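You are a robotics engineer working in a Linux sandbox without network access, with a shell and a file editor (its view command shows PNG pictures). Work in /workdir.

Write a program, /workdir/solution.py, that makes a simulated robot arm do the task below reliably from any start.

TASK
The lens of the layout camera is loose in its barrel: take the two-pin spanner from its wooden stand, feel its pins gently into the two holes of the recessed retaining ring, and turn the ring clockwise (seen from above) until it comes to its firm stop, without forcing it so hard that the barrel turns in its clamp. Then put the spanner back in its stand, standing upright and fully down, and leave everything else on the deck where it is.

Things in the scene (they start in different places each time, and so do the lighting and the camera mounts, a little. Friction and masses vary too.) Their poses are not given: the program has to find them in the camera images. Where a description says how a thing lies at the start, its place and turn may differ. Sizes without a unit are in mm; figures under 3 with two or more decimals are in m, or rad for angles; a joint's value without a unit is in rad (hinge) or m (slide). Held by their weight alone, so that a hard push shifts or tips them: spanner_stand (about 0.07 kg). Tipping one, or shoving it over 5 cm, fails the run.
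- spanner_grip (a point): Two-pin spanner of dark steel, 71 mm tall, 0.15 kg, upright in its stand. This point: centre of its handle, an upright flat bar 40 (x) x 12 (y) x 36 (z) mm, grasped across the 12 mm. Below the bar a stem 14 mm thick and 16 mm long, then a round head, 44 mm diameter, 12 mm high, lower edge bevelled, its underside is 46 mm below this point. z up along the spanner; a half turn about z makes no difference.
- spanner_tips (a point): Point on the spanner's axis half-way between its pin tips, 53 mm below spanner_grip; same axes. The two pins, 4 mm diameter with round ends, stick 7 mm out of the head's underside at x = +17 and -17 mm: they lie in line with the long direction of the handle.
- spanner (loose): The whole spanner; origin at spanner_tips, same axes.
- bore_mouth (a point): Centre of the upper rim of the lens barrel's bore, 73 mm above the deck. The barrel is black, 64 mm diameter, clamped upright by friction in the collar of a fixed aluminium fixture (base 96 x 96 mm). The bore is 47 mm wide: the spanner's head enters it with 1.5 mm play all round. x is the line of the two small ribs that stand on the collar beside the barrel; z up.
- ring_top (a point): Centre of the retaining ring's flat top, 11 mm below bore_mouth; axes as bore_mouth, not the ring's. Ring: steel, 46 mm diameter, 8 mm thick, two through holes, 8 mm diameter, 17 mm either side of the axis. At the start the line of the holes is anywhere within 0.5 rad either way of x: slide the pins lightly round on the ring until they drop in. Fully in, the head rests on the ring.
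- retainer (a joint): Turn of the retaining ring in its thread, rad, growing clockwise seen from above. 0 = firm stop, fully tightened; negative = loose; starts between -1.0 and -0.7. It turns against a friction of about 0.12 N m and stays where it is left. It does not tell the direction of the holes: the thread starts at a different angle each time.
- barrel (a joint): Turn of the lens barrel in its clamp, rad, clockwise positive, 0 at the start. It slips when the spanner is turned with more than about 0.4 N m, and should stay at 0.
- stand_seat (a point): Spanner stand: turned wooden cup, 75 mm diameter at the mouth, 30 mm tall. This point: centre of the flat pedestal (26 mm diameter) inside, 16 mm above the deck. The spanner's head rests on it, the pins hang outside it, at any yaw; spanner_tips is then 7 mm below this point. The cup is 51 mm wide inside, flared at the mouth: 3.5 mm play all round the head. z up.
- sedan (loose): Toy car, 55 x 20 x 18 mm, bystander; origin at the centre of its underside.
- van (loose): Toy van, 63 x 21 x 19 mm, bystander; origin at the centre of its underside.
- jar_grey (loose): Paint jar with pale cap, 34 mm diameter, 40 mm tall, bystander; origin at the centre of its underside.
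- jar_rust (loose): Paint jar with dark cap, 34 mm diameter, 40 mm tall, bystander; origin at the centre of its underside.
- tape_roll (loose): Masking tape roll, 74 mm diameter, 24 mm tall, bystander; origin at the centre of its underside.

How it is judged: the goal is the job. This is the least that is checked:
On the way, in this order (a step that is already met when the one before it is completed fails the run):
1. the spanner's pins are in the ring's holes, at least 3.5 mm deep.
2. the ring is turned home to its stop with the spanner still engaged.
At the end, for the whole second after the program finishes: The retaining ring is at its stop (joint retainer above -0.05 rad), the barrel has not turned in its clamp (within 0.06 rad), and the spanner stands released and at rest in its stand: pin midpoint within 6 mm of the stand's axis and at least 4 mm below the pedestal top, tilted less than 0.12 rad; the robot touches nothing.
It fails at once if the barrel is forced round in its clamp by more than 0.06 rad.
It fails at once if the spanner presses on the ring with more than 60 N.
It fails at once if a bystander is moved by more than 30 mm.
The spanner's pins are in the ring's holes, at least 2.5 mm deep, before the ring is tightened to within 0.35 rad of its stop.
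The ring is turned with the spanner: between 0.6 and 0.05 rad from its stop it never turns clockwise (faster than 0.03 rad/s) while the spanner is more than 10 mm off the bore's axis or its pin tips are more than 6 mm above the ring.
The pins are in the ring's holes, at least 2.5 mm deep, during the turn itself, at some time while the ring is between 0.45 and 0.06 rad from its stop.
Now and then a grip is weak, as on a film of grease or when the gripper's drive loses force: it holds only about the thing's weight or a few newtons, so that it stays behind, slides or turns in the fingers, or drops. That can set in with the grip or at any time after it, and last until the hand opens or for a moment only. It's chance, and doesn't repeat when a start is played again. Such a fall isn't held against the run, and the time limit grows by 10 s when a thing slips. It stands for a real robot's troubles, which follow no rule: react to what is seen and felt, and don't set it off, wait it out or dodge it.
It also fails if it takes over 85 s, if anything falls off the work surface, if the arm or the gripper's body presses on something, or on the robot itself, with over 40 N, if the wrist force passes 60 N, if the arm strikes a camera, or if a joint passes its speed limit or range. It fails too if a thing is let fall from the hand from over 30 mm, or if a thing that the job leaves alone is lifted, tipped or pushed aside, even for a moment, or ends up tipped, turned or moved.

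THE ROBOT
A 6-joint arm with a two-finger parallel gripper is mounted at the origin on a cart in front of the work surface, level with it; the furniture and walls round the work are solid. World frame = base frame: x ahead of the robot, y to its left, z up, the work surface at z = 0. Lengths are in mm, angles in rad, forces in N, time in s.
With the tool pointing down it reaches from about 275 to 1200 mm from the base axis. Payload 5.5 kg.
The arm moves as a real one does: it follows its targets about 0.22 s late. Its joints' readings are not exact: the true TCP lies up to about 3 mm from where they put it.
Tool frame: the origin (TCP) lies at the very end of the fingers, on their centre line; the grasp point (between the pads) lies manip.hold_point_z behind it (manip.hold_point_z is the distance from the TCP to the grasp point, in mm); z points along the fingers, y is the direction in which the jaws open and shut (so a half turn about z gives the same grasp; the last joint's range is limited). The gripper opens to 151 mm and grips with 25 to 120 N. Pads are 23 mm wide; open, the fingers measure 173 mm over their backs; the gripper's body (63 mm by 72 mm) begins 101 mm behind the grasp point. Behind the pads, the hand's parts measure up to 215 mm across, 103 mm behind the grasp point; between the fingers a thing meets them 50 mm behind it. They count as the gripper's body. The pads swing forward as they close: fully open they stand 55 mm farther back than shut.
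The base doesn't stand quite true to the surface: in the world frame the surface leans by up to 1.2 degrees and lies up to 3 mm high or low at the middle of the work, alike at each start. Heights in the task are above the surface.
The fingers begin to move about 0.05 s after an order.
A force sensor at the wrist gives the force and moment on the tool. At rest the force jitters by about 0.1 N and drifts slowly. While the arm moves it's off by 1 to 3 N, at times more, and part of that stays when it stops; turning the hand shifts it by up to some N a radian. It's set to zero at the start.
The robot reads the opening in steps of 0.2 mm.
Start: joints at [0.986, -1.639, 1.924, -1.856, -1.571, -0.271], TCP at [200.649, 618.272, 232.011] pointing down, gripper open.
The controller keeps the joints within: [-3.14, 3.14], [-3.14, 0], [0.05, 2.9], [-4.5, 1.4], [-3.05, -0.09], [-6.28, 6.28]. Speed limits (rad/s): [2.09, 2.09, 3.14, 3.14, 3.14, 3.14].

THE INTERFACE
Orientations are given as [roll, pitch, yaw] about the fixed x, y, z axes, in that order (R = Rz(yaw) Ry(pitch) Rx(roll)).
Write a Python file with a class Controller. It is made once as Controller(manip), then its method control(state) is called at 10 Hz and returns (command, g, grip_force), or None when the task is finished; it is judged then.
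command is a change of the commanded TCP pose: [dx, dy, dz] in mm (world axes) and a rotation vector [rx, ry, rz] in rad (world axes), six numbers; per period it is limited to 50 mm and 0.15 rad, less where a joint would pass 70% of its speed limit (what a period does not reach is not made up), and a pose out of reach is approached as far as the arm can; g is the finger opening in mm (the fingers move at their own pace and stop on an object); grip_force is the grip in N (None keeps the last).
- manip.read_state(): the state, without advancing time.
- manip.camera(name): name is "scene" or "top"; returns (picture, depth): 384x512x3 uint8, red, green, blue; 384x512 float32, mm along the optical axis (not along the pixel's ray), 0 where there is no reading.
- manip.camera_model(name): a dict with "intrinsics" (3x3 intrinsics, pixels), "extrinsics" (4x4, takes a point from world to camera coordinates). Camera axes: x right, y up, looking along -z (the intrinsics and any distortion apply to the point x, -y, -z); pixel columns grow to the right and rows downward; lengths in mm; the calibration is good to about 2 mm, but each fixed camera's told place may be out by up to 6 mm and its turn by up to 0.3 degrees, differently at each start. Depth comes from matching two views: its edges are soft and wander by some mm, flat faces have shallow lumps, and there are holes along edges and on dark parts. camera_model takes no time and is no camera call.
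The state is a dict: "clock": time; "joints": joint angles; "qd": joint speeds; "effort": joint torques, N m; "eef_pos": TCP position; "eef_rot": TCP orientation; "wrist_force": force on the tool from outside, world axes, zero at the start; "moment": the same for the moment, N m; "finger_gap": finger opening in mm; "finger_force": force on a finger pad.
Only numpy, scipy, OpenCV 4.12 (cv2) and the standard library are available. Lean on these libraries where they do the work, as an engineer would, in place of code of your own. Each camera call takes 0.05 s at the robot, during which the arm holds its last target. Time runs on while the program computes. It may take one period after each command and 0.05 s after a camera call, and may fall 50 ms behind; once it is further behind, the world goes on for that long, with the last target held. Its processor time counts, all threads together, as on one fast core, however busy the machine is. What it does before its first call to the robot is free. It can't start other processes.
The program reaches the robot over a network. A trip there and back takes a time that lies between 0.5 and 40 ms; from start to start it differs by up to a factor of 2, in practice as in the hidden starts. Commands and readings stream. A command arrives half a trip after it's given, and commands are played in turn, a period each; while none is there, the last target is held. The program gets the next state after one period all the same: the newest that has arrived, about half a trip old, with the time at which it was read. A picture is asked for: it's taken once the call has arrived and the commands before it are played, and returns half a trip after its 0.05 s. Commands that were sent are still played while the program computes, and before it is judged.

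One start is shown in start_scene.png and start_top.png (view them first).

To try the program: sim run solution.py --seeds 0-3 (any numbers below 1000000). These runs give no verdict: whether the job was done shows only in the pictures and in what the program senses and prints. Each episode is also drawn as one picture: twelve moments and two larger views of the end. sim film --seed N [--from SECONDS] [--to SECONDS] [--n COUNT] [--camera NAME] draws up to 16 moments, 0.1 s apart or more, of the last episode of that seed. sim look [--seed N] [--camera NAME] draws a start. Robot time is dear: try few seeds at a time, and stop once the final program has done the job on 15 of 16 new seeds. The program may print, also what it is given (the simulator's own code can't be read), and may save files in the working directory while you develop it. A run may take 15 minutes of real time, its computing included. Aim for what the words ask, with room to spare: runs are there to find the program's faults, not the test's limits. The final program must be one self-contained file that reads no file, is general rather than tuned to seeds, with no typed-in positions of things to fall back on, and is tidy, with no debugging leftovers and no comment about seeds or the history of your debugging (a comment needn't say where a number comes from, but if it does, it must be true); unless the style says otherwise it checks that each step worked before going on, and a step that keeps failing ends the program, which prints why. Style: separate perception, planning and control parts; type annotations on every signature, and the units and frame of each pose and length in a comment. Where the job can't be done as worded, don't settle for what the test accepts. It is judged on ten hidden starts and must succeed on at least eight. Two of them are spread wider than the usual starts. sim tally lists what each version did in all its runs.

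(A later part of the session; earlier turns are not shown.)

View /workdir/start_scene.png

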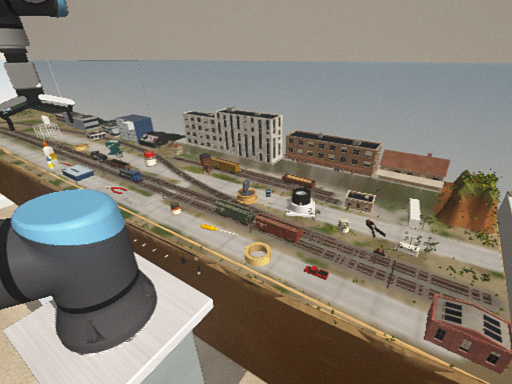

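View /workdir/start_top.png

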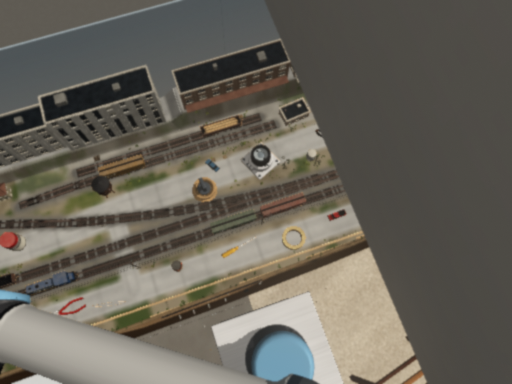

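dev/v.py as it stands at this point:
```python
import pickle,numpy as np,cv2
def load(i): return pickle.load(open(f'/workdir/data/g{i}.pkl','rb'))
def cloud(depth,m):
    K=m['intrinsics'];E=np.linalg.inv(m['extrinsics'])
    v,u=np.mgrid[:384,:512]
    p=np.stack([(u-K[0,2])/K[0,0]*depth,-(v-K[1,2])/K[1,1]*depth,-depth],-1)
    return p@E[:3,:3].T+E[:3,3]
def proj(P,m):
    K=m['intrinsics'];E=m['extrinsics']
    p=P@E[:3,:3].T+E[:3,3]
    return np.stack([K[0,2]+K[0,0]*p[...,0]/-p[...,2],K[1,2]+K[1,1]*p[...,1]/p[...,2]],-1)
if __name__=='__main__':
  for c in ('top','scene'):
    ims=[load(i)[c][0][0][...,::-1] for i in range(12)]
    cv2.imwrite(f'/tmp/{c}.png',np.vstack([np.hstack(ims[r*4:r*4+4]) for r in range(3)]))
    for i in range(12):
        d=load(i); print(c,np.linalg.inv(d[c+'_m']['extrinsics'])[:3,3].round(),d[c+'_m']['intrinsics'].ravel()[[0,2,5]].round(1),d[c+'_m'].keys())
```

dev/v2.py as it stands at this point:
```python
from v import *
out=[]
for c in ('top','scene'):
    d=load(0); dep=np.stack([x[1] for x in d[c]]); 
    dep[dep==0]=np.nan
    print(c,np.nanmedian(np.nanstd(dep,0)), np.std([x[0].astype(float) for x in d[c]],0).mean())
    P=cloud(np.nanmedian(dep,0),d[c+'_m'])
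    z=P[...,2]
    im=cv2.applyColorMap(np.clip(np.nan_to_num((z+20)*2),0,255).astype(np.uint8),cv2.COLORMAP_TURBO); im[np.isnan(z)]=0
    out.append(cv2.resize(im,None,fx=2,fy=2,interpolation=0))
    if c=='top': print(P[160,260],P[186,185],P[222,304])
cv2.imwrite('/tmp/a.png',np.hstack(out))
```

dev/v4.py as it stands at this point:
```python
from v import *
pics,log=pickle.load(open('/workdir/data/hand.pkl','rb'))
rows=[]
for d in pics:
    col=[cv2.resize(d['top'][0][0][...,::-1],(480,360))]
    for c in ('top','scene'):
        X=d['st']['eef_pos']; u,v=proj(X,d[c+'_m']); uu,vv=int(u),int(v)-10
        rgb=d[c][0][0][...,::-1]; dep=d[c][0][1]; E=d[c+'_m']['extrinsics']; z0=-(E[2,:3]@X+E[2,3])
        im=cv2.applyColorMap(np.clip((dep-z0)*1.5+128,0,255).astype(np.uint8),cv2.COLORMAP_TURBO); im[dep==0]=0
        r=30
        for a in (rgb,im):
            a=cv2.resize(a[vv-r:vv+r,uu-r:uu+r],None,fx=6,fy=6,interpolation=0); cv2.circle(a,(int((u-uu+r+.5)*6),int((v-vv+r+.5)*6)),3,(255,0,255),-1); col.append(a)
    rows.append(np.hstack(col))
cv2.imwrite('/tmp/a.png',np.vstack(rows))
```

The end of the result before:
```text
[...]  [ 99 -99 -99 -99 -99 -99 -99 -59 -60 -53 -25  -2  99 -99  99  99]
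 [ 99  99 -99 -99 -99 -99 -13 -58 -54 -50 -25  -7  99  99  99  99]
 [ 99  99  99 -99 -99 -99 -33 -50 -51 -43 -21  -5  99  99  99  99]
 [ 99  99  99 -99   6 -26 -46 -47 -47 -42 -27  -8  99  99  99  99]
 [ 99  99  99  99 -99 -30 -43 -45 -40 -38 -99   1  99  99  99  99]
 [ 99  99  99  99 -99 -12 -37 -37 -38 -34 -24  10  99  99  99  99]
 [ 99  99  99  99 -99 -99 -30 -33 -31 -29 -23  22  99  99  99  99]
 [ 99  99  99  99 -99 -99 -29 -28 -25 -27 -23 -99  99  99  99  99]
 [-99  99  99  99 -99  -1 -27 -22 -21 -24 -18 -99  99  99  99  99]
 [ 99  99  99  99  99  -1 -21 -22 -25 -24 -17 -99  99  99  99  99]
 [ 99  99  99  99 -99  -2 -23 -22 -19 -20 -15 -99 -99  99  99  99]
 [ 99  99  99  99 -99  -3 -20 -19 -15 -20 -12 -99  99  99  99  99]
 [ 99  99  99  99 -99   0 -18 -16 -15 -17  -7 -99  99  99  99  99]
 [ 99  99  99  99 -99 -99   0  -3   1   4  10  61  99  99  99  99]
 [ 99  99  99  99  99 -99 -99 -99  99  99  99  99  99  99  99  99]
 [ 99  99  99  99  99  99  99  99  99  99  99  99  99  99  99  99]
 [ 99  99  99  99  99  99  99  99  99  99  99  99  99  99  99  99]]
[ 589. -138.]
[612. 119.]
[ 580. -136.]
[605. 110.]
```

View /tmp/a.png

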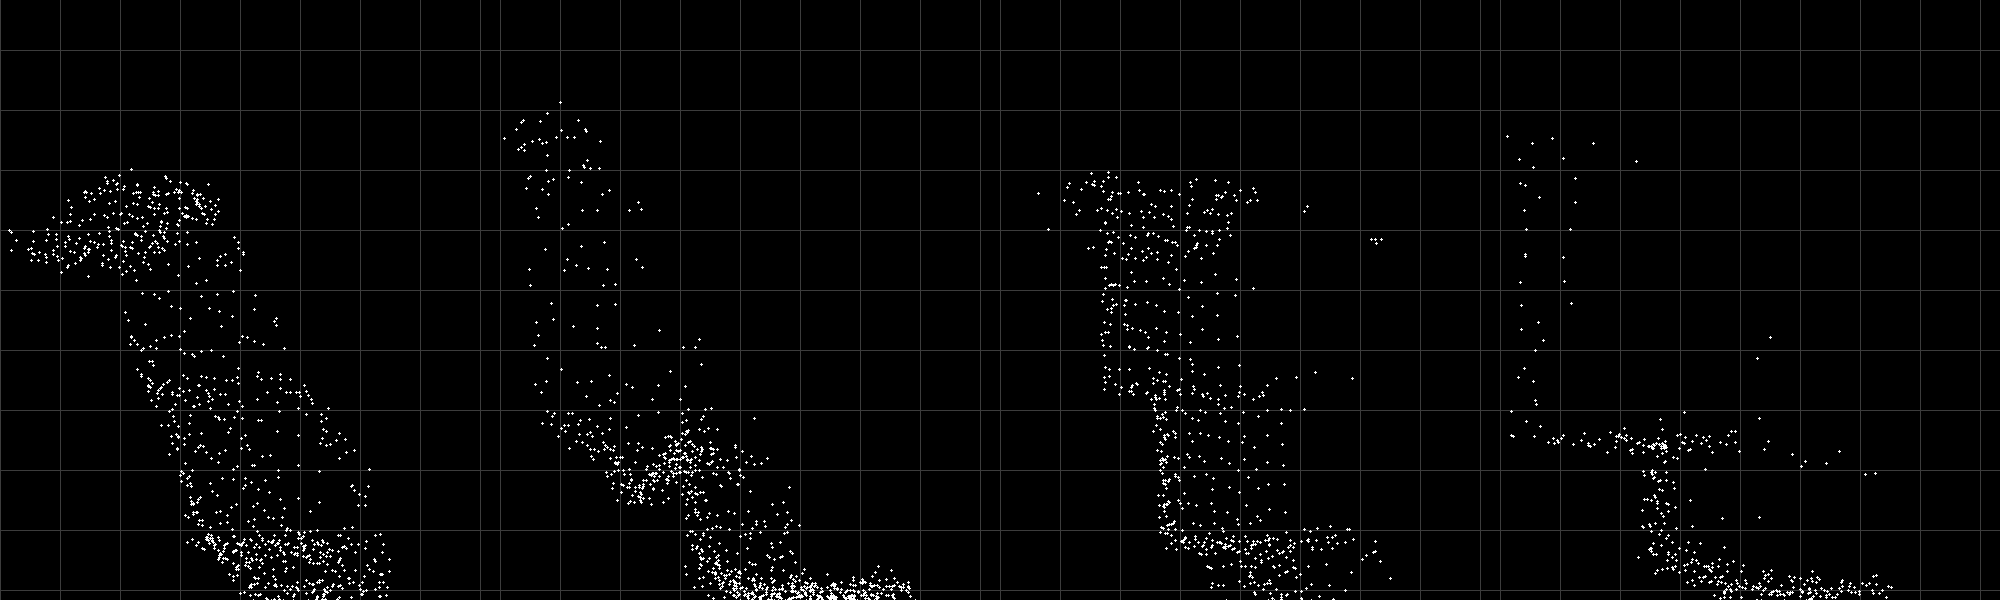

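```bash
cd /workdir/dev; cat > p0_head.py <<'E'
"""Tighten the lens retaining ring with the two-pin spanner, then put the spanner back.

Units everywhere: mm, rad, s, N, N m; image positions in pixels (px).
Frames: "world" is the robot's base frame; "tool" has its origin at the TCP, z along the fingers
and y along the jaws' travel; "spanner" has its origin at the centre of the handle, x along the
handle and z up the spanner; "barrel" has its origin at the bore mouth and "stand" at the centre
of the stand's underside, both with z up. A pose maps points of its own frame to its parent's.

Parts: geometry, perception (pictures -> poses), planning (poses -> hand poses), control (arm
motion and touch) and the job that runs them in turn.
"""
from __future__ import annotations

from collections.abc import Callable, Generator, Sequence
from dataclasses import dataclass
from typing import Any

import cv2
import numpy as np
from scipy import ndimage, optimize
from scipy.spatial.transform import Rotation

Array = np.ndarray
cv2.setNumThreads(1)


class JobError(Exception):
    """A step cannot be done; the message says why."""


# ======================================== Geometry ========================================

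X_AXIS, Y_AXIS, Z_AXIS = np.eye(3)


@dataclass(frozen=True)
class Pose:
    """Rigid pose: position (mm) and rotation matrix of a frame, in its parent frame."""

    pos: Array
    rot: Array

    def __matmul__(self, other: Pose) -> Pose:
        return Pose(self.apply(other.pos), self.rot @ other.rot)

    def inverse(self) -> Pose:
        return Pose(-self.rot.T @ self.pos, self.rot.T)

    def apply(self, points: Array) -> Array:
        """Own frame -> parent frame, mm."""
        return points @ self.rot.T + self.pos

    def local(self, points: Array) -> Array:
        """Parent frame -> own frame, mm."""
        return (points - self.pos) @ self.rot

    def shifted(self, offset: Array) -> Pose:
        """Moved by offset (mm, parent axes)."""
        return Pose(self.pos + offset, self.rot)

    def turned(self, rotvec: Array) -> Pose:
        """Turned about its own origin by a rotation vector (rad, parent axes)."""
        return Pose(self.pos, cv2.Rodrigues(np.asarray(rotvec, float))[0] @ self.rot)

    def turn_to(self, other: Pose) -> Array:
        """Rotation vector (rad, parent axes) that takes this orientation to the other's."""
        return Rotation.from_matrix(other.rot @ self.rot.T).as_rotvec()

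    def yaw(self) -> float:
        """Heading of its x axis about the parent's z axis, rad."""
        return float(np.arctan2(self.rot[1, 0], self.rot[0, 0]))


def upright(pos: Array, up: Array, yaw: float) -> Pose:
    """Pose at pos (mm) whose z axis is the unit vector up and whose x axis heads along yaw (rad)."""
    y = np.cross(up, [np.cos(yaw), np.sin(yaw), 0.0])
    y /= np.linalg.norm(y)
    return Pose(np.asarray(pos, float), np.column_stack([np.cross(y, up), y, up]))


def nearest_half_turn(angle: float, reference: float) -> float:
    """angle plus the number of half turns that brings it nearest to reference, rad."""
    return reference + (angle - reference + np.pi / 2) % np.pi - np.pi / 2


@dataclass(frozen=True)
class Part:
    """A cylinder (half_y is None) or a box, centred on its solid's z axis; mm, solid's frame."""

    bottom: float
    top: float
    half_x: float
    half_y: float | None = None

    def distance(self, points: Array) -> Array:
        """Signed distance (mm, negative inside) of points given in the solid's frame."""
        x, y, z = np.moveaxis(points, -1, 0)
        along = np.maximum(self.bottom - z, z - self.top)
        if self.half_y is None:
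            return np.maximum(along, np.hypot(x, y) - self.half_x)
        return np.maximum(along, np.maximum(abs(x) - self.half_x, abs(y) - self.half_y))

    def corners(self) -> Array:
        """Points (mm, solid's frame) whose convex hull is the part."""
        if self.half_y is None:
            angle = np.linspace(0, 2 * np.pi, 32, endpoint=False)
            rim = self.half_x * np.column_stack([np.cos(angle), np.sin(angle)])
        else:
            rim = np.array([[1, 1], [1, -1], [-1, -1], [-1, 1]]) * [self.half_x, self.half_y]
        return np.array([[x, y, z] for z in (self.bottom, self.top) for x, y in rim])


Solid = tuple[Part, ...]
Placed = tuple[Solid, Pose]  # a solid and its pose in the world frame


def solid_distance(solid: Solid, points: Array) -> Array:
    """Signed distance (mm) to a solid of points given in its frame."""
    return np.min([part.distance(points) for part in solid], axis=0)


# Spanner frame, mm.
HANDLE, STEM, HEAD = Part(-18, 18, 20, 6), Part(-34, -18, 7), Part(-46, -34, 22)
SPANNER: Solid = (HANDLE, STEM, HEAD)
GRIP_TO_HEAD = 46.0  # handle centre down to the head's underside
PIN_LENGTH = 7.0
PIN_CIRCLE = 17.0  # radius on which the pins and the ring's holes lie
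# Barrel frame, mm.
BARREL: Solid = (Part(-39, 0, 32),)  # the black part above the collar
BORE_MOUTH_HEIGHT = 73.0  # above the deck
BORE_RADIUS, RING_DEPTH, LENS_RADIUS, HOLE_RADIUS = 23.5, 11.0, 11.0, 4.0
# Stand frame, mm.
STAND_HEIGHT, SEAT_HEIGHT = 30.0, 16.0
# Tool frame, mm: the ends of the shut fingers, and the rest of the fingers behind them.
FINGERTIPS: Solid = (Part(-26, 0, 11.5, 9),)
KNUCKLES: Solid = (Part(-90, -26, 14, 22),)

E
cat > p1_perc.py <<'E'

# ======================================= Perception =======================================

WORK_AREA = np.array([[300.0, -600.0], [760.0, 600.0]])  # searched part of the deck: world xy, mm
CELL = 4.0  # height-map cell, mm
# (outer radius, height above the deck) of the steps of each round thing, mm.
BARREL_PROFILE = ((22, 64), (31, 70), (41, 36), (50, 8))
LOADED_STAND_PROFILE = ((6, 68), (20, 42), (36, 26), (50, 2))


class View:
    """One camera's pictures, averaged over some frames. Its "world" is the camera's told one."""

    def __init__(self, frames: Sequence[tuple[Array, Array]], model: dict[str, Array]) -> None:
        self.colour = np.mean([picture for picture, _ in frames], axis=0, dtype=np.float32)
        self.grey = cv2.cvtColor(self.colour, cv2.COLOR_RGB2GRAY)
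        depths = np.array([depth for _, depth in frames])
        readings = np.count_nonzero(depths, axis=0)
        # Along the optical axis, mm; NaN without a reading.
        self.depth = np.where(readings > 0, depths.sum(axis=0) / np.maximum(readings, 1), np.nan)
        self.intrinsics = np.asarray(model["intrinsics"])
        extrinsics = np.diag([1.0, -1.0, -1.0, 1.0]) @ model["extrinsics"]
        self.pose = Pose(extrinsics[:3, 3], extrinsics[:3, :3]).inverse()  # world; looks along +z

    def project(self, points: Array) -> Array:
        """World points (mm) -> column (px), row (px) and depth (mm)."""
        image = self.pose.local(points) @ self.intrinsics.T
        return np.concatenate([image[..., :2] / image[..., 2:], image[..., 2:]], axis=-1)

    def rays(self, pixels: Array) -> Array:
        """World step (mm) per mm of depth through the given (column, row) pixels."""
        homogeneous = np.concatenate([pixels, np.ones_like(pixels[..., :1])], axis=-1)
        return homogeneous @ (self.pose.rot @ np.linalg.inv(self.intrinsics)).T

    def cloud(self) -> Array:
        """The depth readings over the work area as world points, mm."""
        rows, columns = np.nonzero(np.isfinite(self.depth))
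        rays = self.rays(np.column_stack([columns, rows]).astype(float))
        points = self.pose.pos + rays * self.depth[rows, columns, None]
        return points[np.all((points[:, :2] > WORK_AREA[0]) & (points[:, :2] < WORK_AREA[1]), axis=1)]

    def patch(self, centre: Array, radius: float) -> Array:
        """The (column, row) pixels of a square of half-side radius (mm) round a world point."""
        column, row, depth = self.project(centre)
        half = int(np.ceil(radius * self.intrinsics[0, 0] / depth))
        rows = np.clip(np.arange(-half, half + 1) + round(row), 0, self.grey.shape[0] - 1)
        columns = np.clip(np.arange(-half, half + 1) + round(column), 0, self.grey.shape[1] - 1)
        return np.stack(np.meshgrid(columns, rows), axis=-1)

    def brightness(self, pixels: Array) -> Array:
        """Grey level at fractional (column, row) pixels."""
        return ndimage.map_coordinates(self.grey, [pixels[..., 1], pixels[..., 0]], order=1, mode="nearest")


@dataclass(frozen=True)
class Deck:
    """The work surface: z = slope . (x, y) + level; world frame, mm."""

    slope: Array
    level: float

    def height(self, points: Array) -> Array:
        """Height (mm) of world points above the deck."""
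        return points[..., 2] - points[..., :2] @ self.slope - self.level

    def point(self, xy: Array, height: float) -> Array:
        """World point (mm) at a height (mm) above the deck."""
        return np.append(xy[:2], xy[:2] @ self.slope + self.level + height)

    def up(self) -> Array:
        normal = np.append(-self.slope, 1.0)
        return normal / np.linalg.norm(normal)


def fit_deck(cloud: Array) -> Deck:
    """The plane through the flat ground of a cloud (world, mm), ignoring what stands on it."""
    points = cloud[abs(cloud[:, 2]) < 25][::3]
    design = np.column_stack([points[:, :2], np.ones(len(points))])
    ground = np.ones(len(points), bool)
    for band in (10, 5, 3, 2, 2, 2):
        plane = np.linalg.lstsq(design[ground], points[ground, 2], rcond=None)[0]
        ground = abs(design @ plane - points[:, 2]) < band
    return Deck(plane[:2], float(plane[2]))


def height_map(cloud: Array, deck: Deck) -> Array:
    """Greatest height (mm above the deck) in each cell of the work area; NaN where unseen."""
    heights = deck.height(cloud)
    low = (heights > -15) & (heights < 130)
    cells = ((cloud[low, :2] - WORK_AREA[0]) / CELL).astype(int)
    grid = np.full(np.ceil((WORK_AREA[1] - WORK_AREA[0]) / CELL).astype(int), np.nan, np.float32)
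    np.fmax.at(grid, tuple(cells.T), heights[low])
    return grid


def profile_misfit(grid: Array, profile: Sequence[tuple[float, float]]) -> Array:
    """For each cell, how far (mm) the height map is from a round stepped thing centred there."""
    reach = int(profile[-1][0] / CELL)
    radius = CELL * np.hypot(*np.mgrid[-reach:reach + 1, -reach:reach + 1])
    seen = np.isfinite(grid).astype(np.float32)
    worst = 30.0  # mm: cap on one cell's misfit, and the misfit of a step that is not seen
    total, inner = np.zeros_like(grid), -1.0
    for outer, height in profile:
        ring = ((radius > inner) & (radius <= outer)).astype(np.float32)
        error = np.nan_to_num(np.minimum(abs(grid - height), worst))
        total += (cv2.filter2D(error, -1, ring) + 0.3 * worst) / (cv2.filter2D(seen, -1, ring) + 0.3)
        inner = outer
    return total / len(profile)


def best_cell(misfit: Array) -> tuple[Array, float]:
    """World xy (mm) and value of the lowest cell of a misfit map."""
    cell = np.unravel_index(np.argmin(misfit), misfit.shape)
    return WORK_AREA[0] + CELL * (np.array(cell) + 0.5), float(misfit[cell])


def silhouettes(view: View, placed: Sequence[Placed]) -> list[tuple[Array, Array]]:
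    """Each part's outline in the picture: its corners in the world (mm) and in the picture (px)."""
    outlines = []
    for solid, pose in placed:
        for part in solid:
            corners = pose.apply(part.corners())
            pixels = view.project(corners)[:, :2].astype(np.float32)
            hull = cv2.convexHull(pixels, returnPoints=False).ravel()
            outlines.append((corners[hull], pixels[hull]))
    return outlines


def outline_samples(view: View, thing: Placed, hiders: Sequence[Placed]) -> tuple[Array, Array]:
    """World points (mm) a pixel apart on a thing's free outline, and their outward image normals."""
    outlines = silhouettes(view, [thing, *hiders])
    points, normals = [], []
    for index, (corners, pixels) in enumerate(outlines[:len(thing[0])]):
        sides = np.roll(pixels, -1, axis=0) - pixels
        lengths = np.linalg.norm(sides, axis=1)
        marks = np.append(0, np.cumsum(lengths))
        others = [other for k, (_, other) in enumerate(outlines) if k != index]
        for mark in np.arange(0.5, marks[-1], 1.0):
            side = np.searchsorted(marks, mark) - 1
            share = (mark - marks[side]) / lengths[side]
            normal = np.array([sides[side, 1], -sides[side, 0]]) / lengths[side]
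            outside = tuple(map(float, pixels[side] + share * sides[side] + normal))
            if all(cv2.pointPolygonTest(other, outside, True) < -0.3 for other in others):
                points.append(corners[side] + share * (corners[(side + 1) % len(corners)] - corners[side]))
                normals.append(normal)
    return np.reshape(points, (-1, 3)), np.reshape(normals, (-1, 2))


def render_depth(view: View, placed: Placed, pixels: Array) -> Array:
    """Depth (mm) at which each pixel's ray meets a solid; infinite where it misses."""
    solid, pose = placed
    origin, rays = pose.local(view.pose.pos), view.rays(pixels.astype(float)) @ pose.rot
    depth = np.full(pixels.shape[:-1], np.inf)
    for part in solid:
        slabs = [(2, part.bottom, part.top)]
        if part.half_y is None:
            square, middle = np.sum(rays[..., :2] ** 2, axis=-1), -rays[..., :2] @ origin[:2]
            spread = middle ** 2 - square * (origin[:2] @ origin[:2] - part.half_x ** 2)
            root = np.sqrt(np.maximum(spread, 0))
            enter, leave = (middle - root) / square, (middle + root) / square
        else:
            slabs += [(0, -part.half_x, part.half_x), (1, -part.half_y, part.half_y)]
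            enter, leave = -np.inf, np.inf
        for axis, low, high in slabs:
            crossings = [(face - origin[axis]) / (rays[..., axis] + 1e-12) for face in (low, high)]
            enter, leave = np.maximum(enter, np.minimum(*crossings)), np.minimum(leave, np.maximum(*crossings))
        depth = np.where(enter < leave, np.minimum(depth, enter), depth)
    return depth


def surface_samples(view: View, thing: Placed, hiders: Sequence[Placed]) -> tuple[Array, Array]:
    """World points (mm) on a thing's visible faces, away from edges, and the depths (mm) read there."""
    pixels = view.patch(thing[1].pos, 60.0)
    depth = render_depth(view, thing, pixels)
    visible = np.isfinite(depth)
    for hider in hiders:
        visible &= depth < render_depth(view, hider, pixels)
    read = view.depth[pixels[..., 1], pixels[..., 0]]
    inner = ndimage.binary_erosion(visible, np.ones((3, 3))) & np.isfinite(read)
    return view.pose.pos + view.rays(pixels[inner].astype(float)) * depth[inner, None], read[inner]


def edge_contrast(view: View, pixels: Array, normals: Array) -> Array:
    """How clearly (0 to 1) the picture goes from dark inside to brighter outside at outline pixels."""
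    inside, outside = view.brightness(pixels - 0.8 * normals), view.brightness(pixels + 0.8 * normals)
    return np.clip(np.log((outside + 10) / (inside + 10)), 0, 1)


def slide_onto_edges(view: View, thing: Placed, hiders: Sequence[Placed], reach: float) -> Pose:
    """The thing's world pose, moved across the view by up to reach (mm) to where it matches best."""
    solid, pose = thing
    points, normals = outline_samples(view, thing, hiders)
    surface, _ = surface_samples(view, thing, hiders)
    steps = np.arange(-reach, reach + 0.1, 1.5)
    shifts = np.stack(np.meshgrid(steps, steps), axis=-1).reshape(-1, 2) @ view.pose.rot[:, :2].T
    score = edge_contrast(view, view.project(points + shifts[:, None])[..., :2], normals).mean(axis=1)
    if len(surface):
        columns, rows, depths = np.moveaxis(view.project(surface + shifts[:, None]), -1, 0)
        read = ndimage.map_coordinates(view.depth, [rows, columns], order=0, mode="nearest")
        score -= np.mean(abs(read - depths) > 25, axis=1)
    return pose.shifted(shifts[np.argmax(score)])


@dataclass(frozen=True)
class Fit:
    """A dark thing's fitted world pose and how well the picture bears it out."""

    pose: Pose
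    edges: float  # mean contrast along the outline, 0 to 1
    surface: float  # share of the depth readings on it that agree, 0 to 1


def fit_dark_solid(view: View, thing: Placed, hiders: Sequence[Placed] = (), reach: float = 12.0,
                   turn_axes: Sequence[Array] = ()) -> Fit:
    """Fit a dark thing that lies within reach (mm) of its given world pose.

    The sharp colour edges place it across the view and the depth readings along it. It may also
    turn about the given world axes.
    """
    solid, _ = thing
    pose = slide_onto_edges(view, thing, hiders, reach)
    axes = np.reshape(turn_axes, (-1, 3))
    stiffness = np.append(np.full(3, 1 / 8.0), np.full(len(axes), 1 / 0.15))  # 1/mm, 1/rad
    across = np.linspace(-1.25, 1.25, 11)  # px
    for _ in range(5):
        edge, normals = outline_samples(view, (solid, pose), hiders)
        surface, read = surface_samples(view, (solid, pose), hiders)
        pixels = view.project(edge)[:, :2]
        profiles = view.brightness(pixels[:, None] + across[:, None] * normals[:, None])
        rise = np.maximum(profiles[:, -1] - profiles[:, 0], 1.0)
        darkness = np.clip((profiles[:, -1:] - profiles) / rise[:, None], 0, 1)
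        offsets = darkness[:, 1:-1].sum(axis=1) * (across[1] - across[0]) + across[0] + 0.125  # px
        weights = np.clip((rise - 10) / 50, 0, 1) / 0.3  # 1/px

        def moved(step: Array) -> Pose:
            return pose.turned(step[3:] @ axes).shifted(step[:3])

        def residuals(step: Array) -> Array:
            motion = moved(step) @ pose.inverse()
            slid = np.sum((view.project(motion.apply(edge))[:, :2] - pixels) * normals, axis=1)
            deeper = view.project(motion.apply(surface))[:, 2] - read
            return np.concatenate([weights * (slid - offsets), deeper / 4.0, step * stiffness])

        pose = moved(optimize.least_squares(residuals, np.zeros(len(stiffness)), loss="soft_l1",
                                            x_scale=1 / stiffness, ftol=1e-3).x)
    contrast = edge_contrast(view, view.project(edge)[:, :2], normals)
    agree = abs(view.project(surface)[:, 2] - read) < 10
    return Fit(pose, float(contrast.sum() / max(len(edge), 1)), float(agree.sum() / max(len(read), 1)))


def find_holes(view: View, mouth: Pose) -> tuple[Array, float, float]:
    """Match a drawing of the ring, seen down the bore, to the picture.

    Returns the bore mouth (world, mm), the heading of the line of the holes (world, rad) and how
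    much the holes add to the match (0 to 1).
    """
    pixels = view.patch(mouth.pos, 36.0)
    grey = view.grey[pixels[..., 1], pixels[..., 0]]
    origin, rays = mouth.local(view.pose.pos), view.rays(pixels.astype(float)) @ mouth.rot
    at_mouth, at_ring = (origin[:2] + rays[..., :2] * (z - origin[2]) / rays[..., 2:] for z in (0, -RING_DEPTH))

    def disc(points: Array, centre: Array, radius: float) -> Array:
        return np.clip(0.5 + (radius - np.linalg.norm(points - centre, axis=-1)) / 3.0, 0, 1)

    def mismatch(centre: Array, heading: float | None, used: Array) -> Array:
        floor = disc(at_mouth, centre, BORE_RADIUS) * disc(at_ring, centre, BORE_RADIUS - 0.5)
        layers = [floor, floor * disc(at_ring, centre, LENS_RADIUS)]
        if heading is not None:
            pin = PIN_CIRCLE * np.array([np.cos(heading), np.sin(heading)])
            layers[0] = floor * (1 - 0.8 * sum(disc(at_ring, centre + s * pin, HOLE_RADIUS) for s in (1, -1)))
        design = np.column_stack([np.ones(used.sum())] + [cv2.GaussianBlur(a, (5, 5), 0.8)[used] for a in layers])
        return design @ np.linalg.lstsq(design, grey[used], rcond=None)[0] - grey[used]

    centre = np.zeros(2)  # barrel frame, mm
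    for _ in range(3):
        used = np.linalg.norm(at_mouth - centre, axis=-1) < 26
        plain = optimize.least_squares(lambda c: mismatch(c, None, used), centre, ftol=1e-3)
        centre = plain.x
    heading = min(np.arange(0, np.pi, 0.15), key=lambda h: np.sum(mismatch(centre, h, used) ** 2))
    holed = optimize.least_squares(lambda p: mismatch(p[:2], p[2], used), np.append(centre, heading), ftol=1e-4)
    return mouth.apply(np.append(holed.x[:2], 0)), mouth.yaw() + holed.x[2], 1 - holed.cost / plain.cost


def find_handle(cloud: Array, deck: Deck, near: Array) -> tuple[Array, float]:
    """Centre (world xy, mm) and heading (rad) of the top of the handle standing near a world xy."""
    top = cloud[(np.linalg.norm(cloud[:, :2] - near, axis=1) < 32) & (abs(deck.height(cloud) - 76) < 12), :2]
    if len(top) < 8:
        raise JobError("the spanner's handle is not seen in its stand")
    long_axis = np.linalg.eigh(np.cov(top.T))[1][:, -1]
    return top.mean(axis=0), float(np.arctan2(long_axis[1], long_axis[0]))
E
cat p0_head.py p1_perc.py > perc.py
cat > t1.py <<'E'
from perc import *
from v import load
import time,pickle
np.set_printoptions(precision=1,suppress=True,linewidth=200)
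rows=[]
for i in range(12):
    d=load(i); t=time.process_time()
    V={c:View(d[c][:3],d[c+'_m']) for c in ('top','scene')}
    C={c:V[c].cloud() for c in V}; D={c:fit_deck(C[c]) for c in V}; G={c:height_map(C[c],D[c]) for c in V}
    o={}
    for nm,pr in (('b',BARREL_PROFILE),('s',LOADED_STAND_PROFILE)):
        for c in V:
            m=profile_misfit(G[c],pr); xy,sc=best_cell(m); k=((xy-WORK_AREA[0])/4).astype(int); m[k[0]-12:k[0]+12,k[1]-12:k[1]+12]=99
            o[nm,c]=xy; print(nm,c,xy,round(sc,1),round(float(m.min()),1),end=' | ')
    up=Deck((D['top'].slope+D['scene'].slope)/2,0).up()
    fb=fit_dark_solid(V['scene'],(BARREL,upright(D['scene'].point(o['b','top'],73),up,0)),[((Part(-0.5,0.5,23.5),),upright(D['scene'].point(o['b','top'],73),up,0))][:0],reach=18)
    mt,h,q=find_holes(V['top'],upright(D['top'].point(o['b','top'],73),up,0))
    ht,yaw=find_handle(C['top'],D['top'],o['s','top'])
    p=upright(D['scene'].point(ht+(fb.pose.pos-mt)[:2],62),up,yaw)
    fs=fit_dark_solid(V['scene'],((HANDLE,STEM),p),[((HEAD,),p)],reach=6)
    print('\n',i,'bar',fb.pose.pos,'h %.1f'%D['scene'].height(fb.pose.pos),'%.2f %.2f'%(fb.edges,fb.surface),'top-scene',mt-fb.pose.pos,'hole %.2f q %.2f'%(nearest_half_turn(h,0),q),'yaw %.2f'%nearest_half_turn(yaw,0),'sp diff',fs.pose.pos-p.pos,'h %.1f'%D['scene'].height(fs.pose.pos),'%.2f %.2f'%(fs.edges,fs.surface),'t %.2f'%(time.process_time()-t))
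    def crop(v,X,pts,r=16,S=9):
        u,w=v.project(X)[:2].round().astype(int); a=cv2.resize(v.colour[w-r:w+r,u-r:u+r,::-1].astype(np.uint8),None,fx=S,fy=S,interpolation=cv2.INTER_CUBIC)
        for q in v.project(pts): cv2.circle(a,(int((q[0]-u+r+.5)*S),int((q[1]-w+r+.5)*S)),1,(0,255,0),-1)
        return a
    hp=upright(mt,up,h).apply(np.array([[17,0,-11],[-17,0,-11.]]))
    rows.append(np.hstack([crop(V['scene'],fb.pose.pos,outline_samples(V['scene'],(BARREL,fb.pose),[])[0]),crop(V['top'],mt,hp),crop(V['scene'],fs.pose.pos,outline_samples(V['scene'],(SPANNER,fs.pose),[])[0])]))
cv2.imwrite('/tmp/a.png',np.hstack([np.vstack(rows[:6]),np.vstack(rows[6:])]))
pics,log=pickle.load(open('/workdir/data/hand.pkl','rb'))
for k in (0,1,3,5):
    d=pics[k]; v=View(d['scene'],d['scene_m']); T=Pose(d['st']['eef_pos'],Rotation.from_euler('xyz',d['st']['eef_rot']).as_matrix())
    f=fit_dark_solid(v,(FINGERTIPS,T),[(KNUCKLES,T)],reach=15); print(f.pose.pos-T.pos,(f.pose.pos-T.pos)@v.pose.rot,f.edges,f.surface)
E
OMP_NUM_THREADS=1 python3 t1.py
```

View /tmp/a.png

```text
b top [ 598. -134.] 7.5 16.5 | b scene [ 594. -138.] 6.5 14.4 | s top [618. 122.] 9.5 11.8 | s scene [610. 118.] 10.4 13.6 | 
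 0 bar [ 598.1 -135.1   77.7] h 70.1 0.63 0.70 top-scene [-3.5  1.8  3.6] hole -0.43 q 0.77 yaw 0.70 sp diff [-1.2  3.2 -9.7] h 52.3 0.30 0.75 t 0.22
b top [594. -98.] 8.7 16.4 | b scene [ 598. -106.] 7.0 12.9 | s top [606. 118.] 8.8 11.5 | s scene [622. 118.] 11.0 13.0 | 
 1 bar [ 600.9 -105.    71.2] h 65.5 0.62 0.85 top-scene [-8.5  8.8  5.3] hole 0.47 q 0.65 yaw -0.63 sp diff [ 0.8  0.6 -0.9] h 61.1 0.30 0.78 t 0.20
b top [ 594. -258.] 8.3 16.3 | b scene [ 582. -258.] 7.0 11.2 | s top [634. 226.] 8.4 11.7 | s scene [626. 226.] 10.0 12.3 | 
 2 bar [ 586.8 -256.    69.2] h 66.0 0.63 0.84 top-scene [ 3.7 -2.3 12.4] hole -0.68 q 0.53 yaw 0.29 sp diff [ 6.6  4.1 -4.4] h 57.4 0.31 0.73 t 0.20
b top [ 598. -274.] 8.1 16.4 | b scene [ 598. -270.] 7.3 13.2 | s top [582. 146.] 9.2 11.4 | s scene [574. 154.] 10.2 11.9 | 
 3 bar [ 601.3 -269.8   70.2] h 65.4 0.60 0.86 top-scene [-3.8 -4.5 14.7] hole -0.21 q 0.72 yaw -0.21 sp diff [ 0.1  3.3 -3. ] h 59.0 0.37 0.88 t 0.21
b top [ 602. -194.] 8.0 16.2 | b scene [ 606. -198.] 7.5 12.7 | s top [566. 322.] 8.4 11.8 | s scene [562. 322.] 10.6 12.6 | 
 4 bar [ 609.2 -195.3   71.8] h 65.9 0.43 0.84 top-scene [-8.4  0.1  4.7] hole -0.83 q 0.74 yaw 0.44 sp diff [-3.   6.2 -9. ] h 53.0 0.41 0.94 t 0.20
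b top [602. -54.] 9.0 16.6 | b scene [602. -54.] 7.2 14.3 | s top [574. 146.] 8.1 11.4 | s scene [570. 146.] 10.6 13.0 | 
 5 bar [603.2 -50.7  69.7] h 64.8 0.55 0.86 top-scene [-4.9 -3.7  3.4] hole -0.43 q 0.71 yaw -0.16 sp diff [  0.3  -1.  -10.6] h 51.4 0.46 0.97 t 0.20
b top [ 590. -178.] 8.5 15.9 | b scene [ 590. -174.] 7.6 13.9 | s top [566.  98.] 9.2 11.8 | s scene [570. 102.] 10.3 12.6 | 
 6 bar [ 590.3 -172.7   74.6] h 65.8 0.58 0.86 top-scene [-4.4 -3.7  8. ] hole -0.30 q 0.76 yaw -0.94 sp diff [-2.2  2.6 -8.8] h 53.2 0.43 0.95 t 0.19
b top [ 590. -174.] 8.0 16.7 | b scene [ 586. -178.] 7.3 12.9 | s top [566.  30.] 8.0 11.8 | s scene [558.  26.] 9.4 12.2 | 
 7 bar [ 589.9 -174.3   73.9] h 70.2 0.61 0.68 top-scene [-1.5  0.6  7.9] hole -0.21 q 0.73 yaw 0.19 sp diff [-0.8 -0.3 -9.9] h 52.2 0.41 0.92 t 0.20
b top [578.  -2.] 8.1 16.4 | b scene [582.  -2.] 7.2 13.2 | s top [586. 130.] 8.7 11.8 | s scene [602. 134.] 10.3 11.6 | 
 8 bar [584.6   1.5  72.4] h 65.0 0.58 0.88 top-scene [-8.3 -3.4  6.8] hole 0.37 q 0.80 yaw -0.62 sp diff [ 1.9 -1.2 -2.8] h 59.2 0.26 0.90 t 0.20
b top [ 586. -146.] 8.1 16.4 | b scene [ 574. -154.] 7.1 14.2 | s top [594. 194.] 9.0 11.6 | s scene [586. 202.] 10.8 13.4 | 
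 9 bar [ 578.9 -148.5   77.9] h 69.2 0.66 0.72 top-scene [ 3.4 -2.   2.1] hole 0.76 q 0.72 yaw -0.68 sp diff [-2.6  1.7  0. ] h 62.1 0.30 0.86 t 0.20
b top [ 586. -198.] 7.9 15.7 | b scene [ 582. -198.] 7.3 14.0 | s top [586. 126.] 8.4 11.7 | s scene [574. 122.] 11.5 13.0 | 
 10 bar [ 584.3 -196.3   75.2] h 65.8 0.46 0.84 top-scene [-1.6 -0.  -4.1] hole -0.21 q 0.68 yaw -0.26 sp diff [ 3.3  1.6 -8. ] h 53.9 0.15 0.91 t 0.20
b top [ 578. -126.] 8.0 16.7 | b scene [ 582. -130.] 7.0 13.4 | s top [618. 102.] 8.8 11.6 | s scene [610. 102.] 10.1 12.6 | 
 11 bar [ 585.6 -126.    71.1] h 68.3 0.69 0.77 top-scene [-9.5 -2.1  5.5] hole -0.93 q 0.14 yaw 0.46 sp diff [-2.3  0.7 -4.8] h 57.3 0.39 0.88 t 0.19
[ 2.1 -1.9  1.4] [ 2.7 -1.6 -0.1] 0.8974213004112244 0.8333333333333334
[-1.  -4.   4.9] [ 2.6 -3.  -5.1] 0.694521963596344 1.0
[-1.3 -5.   4.1] [ 3.3 -1.9 -5.4] 0.6997231841087341 1.0
[-2.5 -4.1  2.6] [ 1.9 -0.3 -5.1] 0.5898855924606323 0.9583333333333334
```

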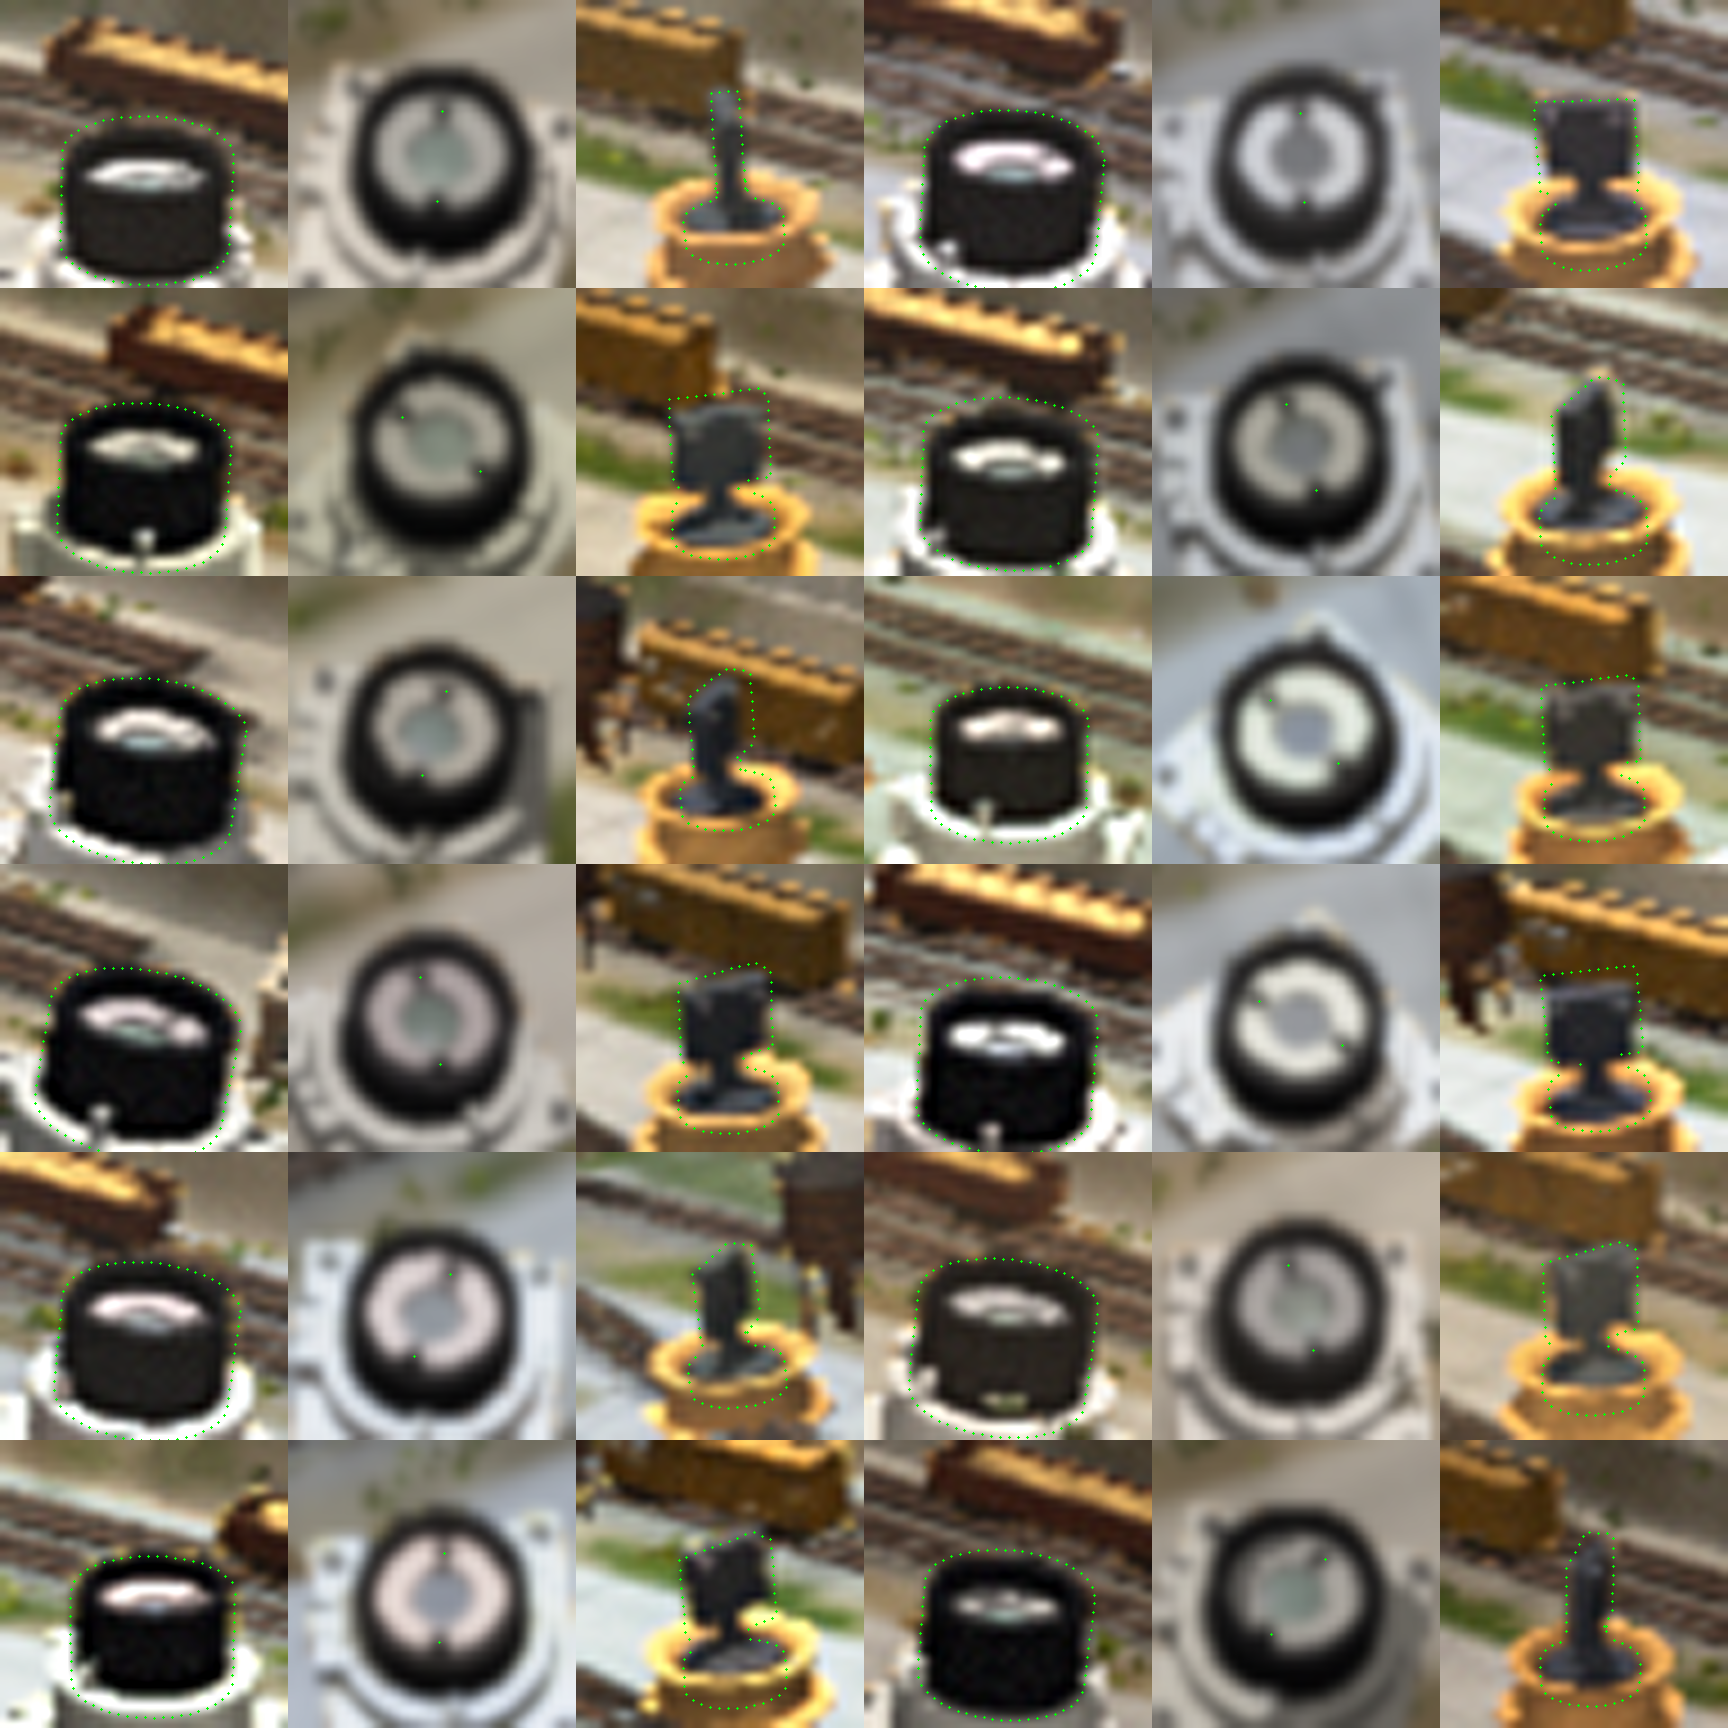

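```bash
cd /workdir/dev; cat > t2.py <<'E'
from perc import *
import perc
from v import load
np.set_printoptions(precision=2,suppress=True,linewidth=200)
for gam in (1,2.2):
 print('gamma',gam)
 for i in range(12):
    d=load(i)
    V={c:View(d[c][:3],d[c+'_m']) for c in ('top','scene')}
    C={c:V[c].cloud() for c in V}; D={c:fit_deck(C[c]) for c in V}; G={c:height_map(C[c],D[c]) for c in V}
    up=Deck((D['top'].slope+D['scene'].slope)/2,0).up()
    xy,_=best_cell(profile_misfit(G['scene'],BARREL_PROFILE))
    B=(Part(-34,0,32),); v=V['scene']
    fb=fit_dark_solid(v,(B,upright(D['scene'].point(xy,70),up,0)),reach=15)
    e,n=outline_samples(v,(B,fb.pose),[]); px=v.project(e)[:,:2]
    t=np.linspace(-1.5,1.5,31); P=v.brightness(px[:,None]+t[:,None]*n[:,None])**gam
    off=((P[:,-1:]-P)/(P[:,-1:]-P[:,:1]+1e-6)).mean(1)*3.1-1.55
    s,r=surface_samples(v,(B,fb.pose),[]); loc=fb.pose.local(s); res=r-v.project(s)[:,2]
    print(i,'h %.1f'%D['scene'].height(fb.pose.pos),'L R T B',np.array([np.median(off[n@k>.85]) for k in ([-1,0],[1,0],[0,-1],[0,1])]),'depth wall %.1f top %.1f'%(np.median(res[loc[:,2]<-6]),np.median(res[loc[:,2]>-.1])), 'dark',np.median(v.brightness(v.project(s)[:,:2])).round())
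    if gam==1:
        Q=fb.pose.local(C['scene']); r=np.hypot(*Q[:,:2].T); h=D['scene'].height(C['scene'])
        mt,_,_=find_holes(V['top'],upright(D['top'].point(xy,70),up,0)); r2=np.hypot(*(C['top'][:,:2]-mt[:2]).T); h2=D['top'].height(C['top'])
        print('     top: ring h',np.median(h2[(r2<16)&(r2>11)]).round(1),'ground',np.percentile(h2[(r2>75)&(r2<110)],[10,30,50]), 'scene',np.percentile(h[(r>75)&(r<110)],[10,30,50]))
E
OMP_NUM_THREADS=1 python3 t2.py
```

```text
gamma 1
0 h 66.3 L R T B [-0.13 -0.16 -0.24 -0.37] depth wall -1.5 top 5.2 dark 36.0
     top: ring h 56.8 ground [-4.11 -2.38 -1.01] scene [-2.42 -1.63 -0.64]
1 h 66.3 L R T B [-0.2  -0.14 -0.62 -0.51] depth wall -1.6 top 4.6 dark 15.0
     top: ring h 54.3 ground [-4.17 -2.05 -0.57] scene [-3.14 -1.8  -0.78]
2 h 65.9 L R T B [-0.14 -0.16 -0.39 -0.3 ] depth wall -1.5 top 5.2 dark 15.0
     top: ring h 56.2 ground [-3.58 -1.8  -0.47] scene [-2.03 -1.21 -0.35]
3 h 66.2 L R T B [-0.24 -0.44 -0.17 -0.39] depth wall -1.6 top 5.4 dark 15.0
     top: ring h 57.1 ground [-4.02 -2.15 -0.79] scene [-2.5  -1.51 -0.47]
4 h 67.1 L R T B [-0.26 -0.86 -0.92 -0.14] depth wall -2.0 top 7.1 dark 32.0
     top: ring h 57.4 ground [-3.93 -2.33 -1.26] scene [-3.44 -2.21 -1.09]
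5 h 66.6 L R T B [-0.41 -0.42 -0.33 -0.54] depth wall -2.8 top 7.2 dark 14.0
     top: ring h 54.7 ground [-4.72 -2.58 -1.07] scene [-2.7  -1.86 -0.98]
6 h 66.0 L R T B [-0.13 -0.04 -0.34 -0.39] depth wall -1.8 top 4.0 dark 34.0
     top: ring h 55.8 ground [-4.43 -2.65 -1.34] scene [-2.98 -2.1  -1.31]
7 h 66.4 L R T B [-0.32 -0.36 -0.69 -0.39] depth wall -2.1 top 6.8 dark 31.0
     top: ring h 57.2 ground [-3.85 -2.21 -0.83] scene [-3.03 -2.13 -1.3 ]
8 h 65.8 L R T B [-0.22 -0.34 -0.49 -0.5 ] depth wall -3.2 top 4.8 dark 34.0
     top: ring h 56.4 ground [-3.8  -2.03 -0.41] scene [-2.1  -1.27 -0.12]
9 h 66.0 L R T B [-0.35 -0.27 -0.24 -0.31] depth wall -2.0 top 5.8 dark 14.0
     top: ring h 56.4 ground [-4.24 -2.21 -0.56] scene [-3.29 -2.38 -1.59]
10 h 66.4 L R T B [-0.04 -0.04 -0.19 -0.24] depth wall -2.2 top 6.1 dark 39.0
     top: ring h 56.8 ground [-3.16 -1.13  0.4 ] scene [-3.17 -2.35 -1.39]
11 h 65.6 L R T B [-0.26 -0.2  -0.23 -0.06] depth wall -2.1 top 3.2 dark 13.0
     top: ring h 56.0 ground [-3.48 -1.81 -0.42] scene [-2.77 -1.76 -1.  ]
gamma 2.2
0 h 66.3 L R T B [ 0.1   0.07 -0.12 -0.33] depth wall -1.5 top 5.2 dark 36.0
1 h 66.3 L R T B [ 0.11  0.14 -0.54 -0.47] depth wall -1.6 top 4.6 dark 15.0
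2 h 65.9 L R T B [ 0.16  0.2  -0.17 -0.18] depth wall -1.5 top 5.2 dark 15.0
3 h 66.2 L R T B [ 0.06 -0.26  0.16 -0.21] depth wall -1.6 top 5.4 dark 15.0
4 h 67.1 L R T B [-0.07 -0.82 -0.96  0.08] depth wall -2.0 top 7.1 dark 32.0
5 h 66.6 L R T B [-0.21 -0.14 -0.02 -0.43] depth wall -2.8 top 7.2 dark 14.0
6 h 66.0 L R T B [ 0.14  0.11 -0.23 -0.26] depth wall -1.8 top 4.0 dark 34.0
7 h 66.4 L R T B [-0.13 -0.15 -0.67 -0.28] depth wall -2.1 top 6.8 dark 31.0
8 h 65.8 L R T B [ 0.03 -0.11 -0.48 -0.44] depth wall -3.2 top 4.8 dark 34.0
9 h 66.0 L R T B [-0.04  0.04  0.05 -0.08] depth wall -2.0 top 5.8 dark 14.0
10 h 66.4 L R T B [ 0.25  0.24 -0.02 -0.18] depth wall -2.2 top 6.1 dark 39.0
11 h 65.6 L R T B [0.09 0.06 0.   0.28] depth wall -2.1 top 3.2 dark 13.0
```

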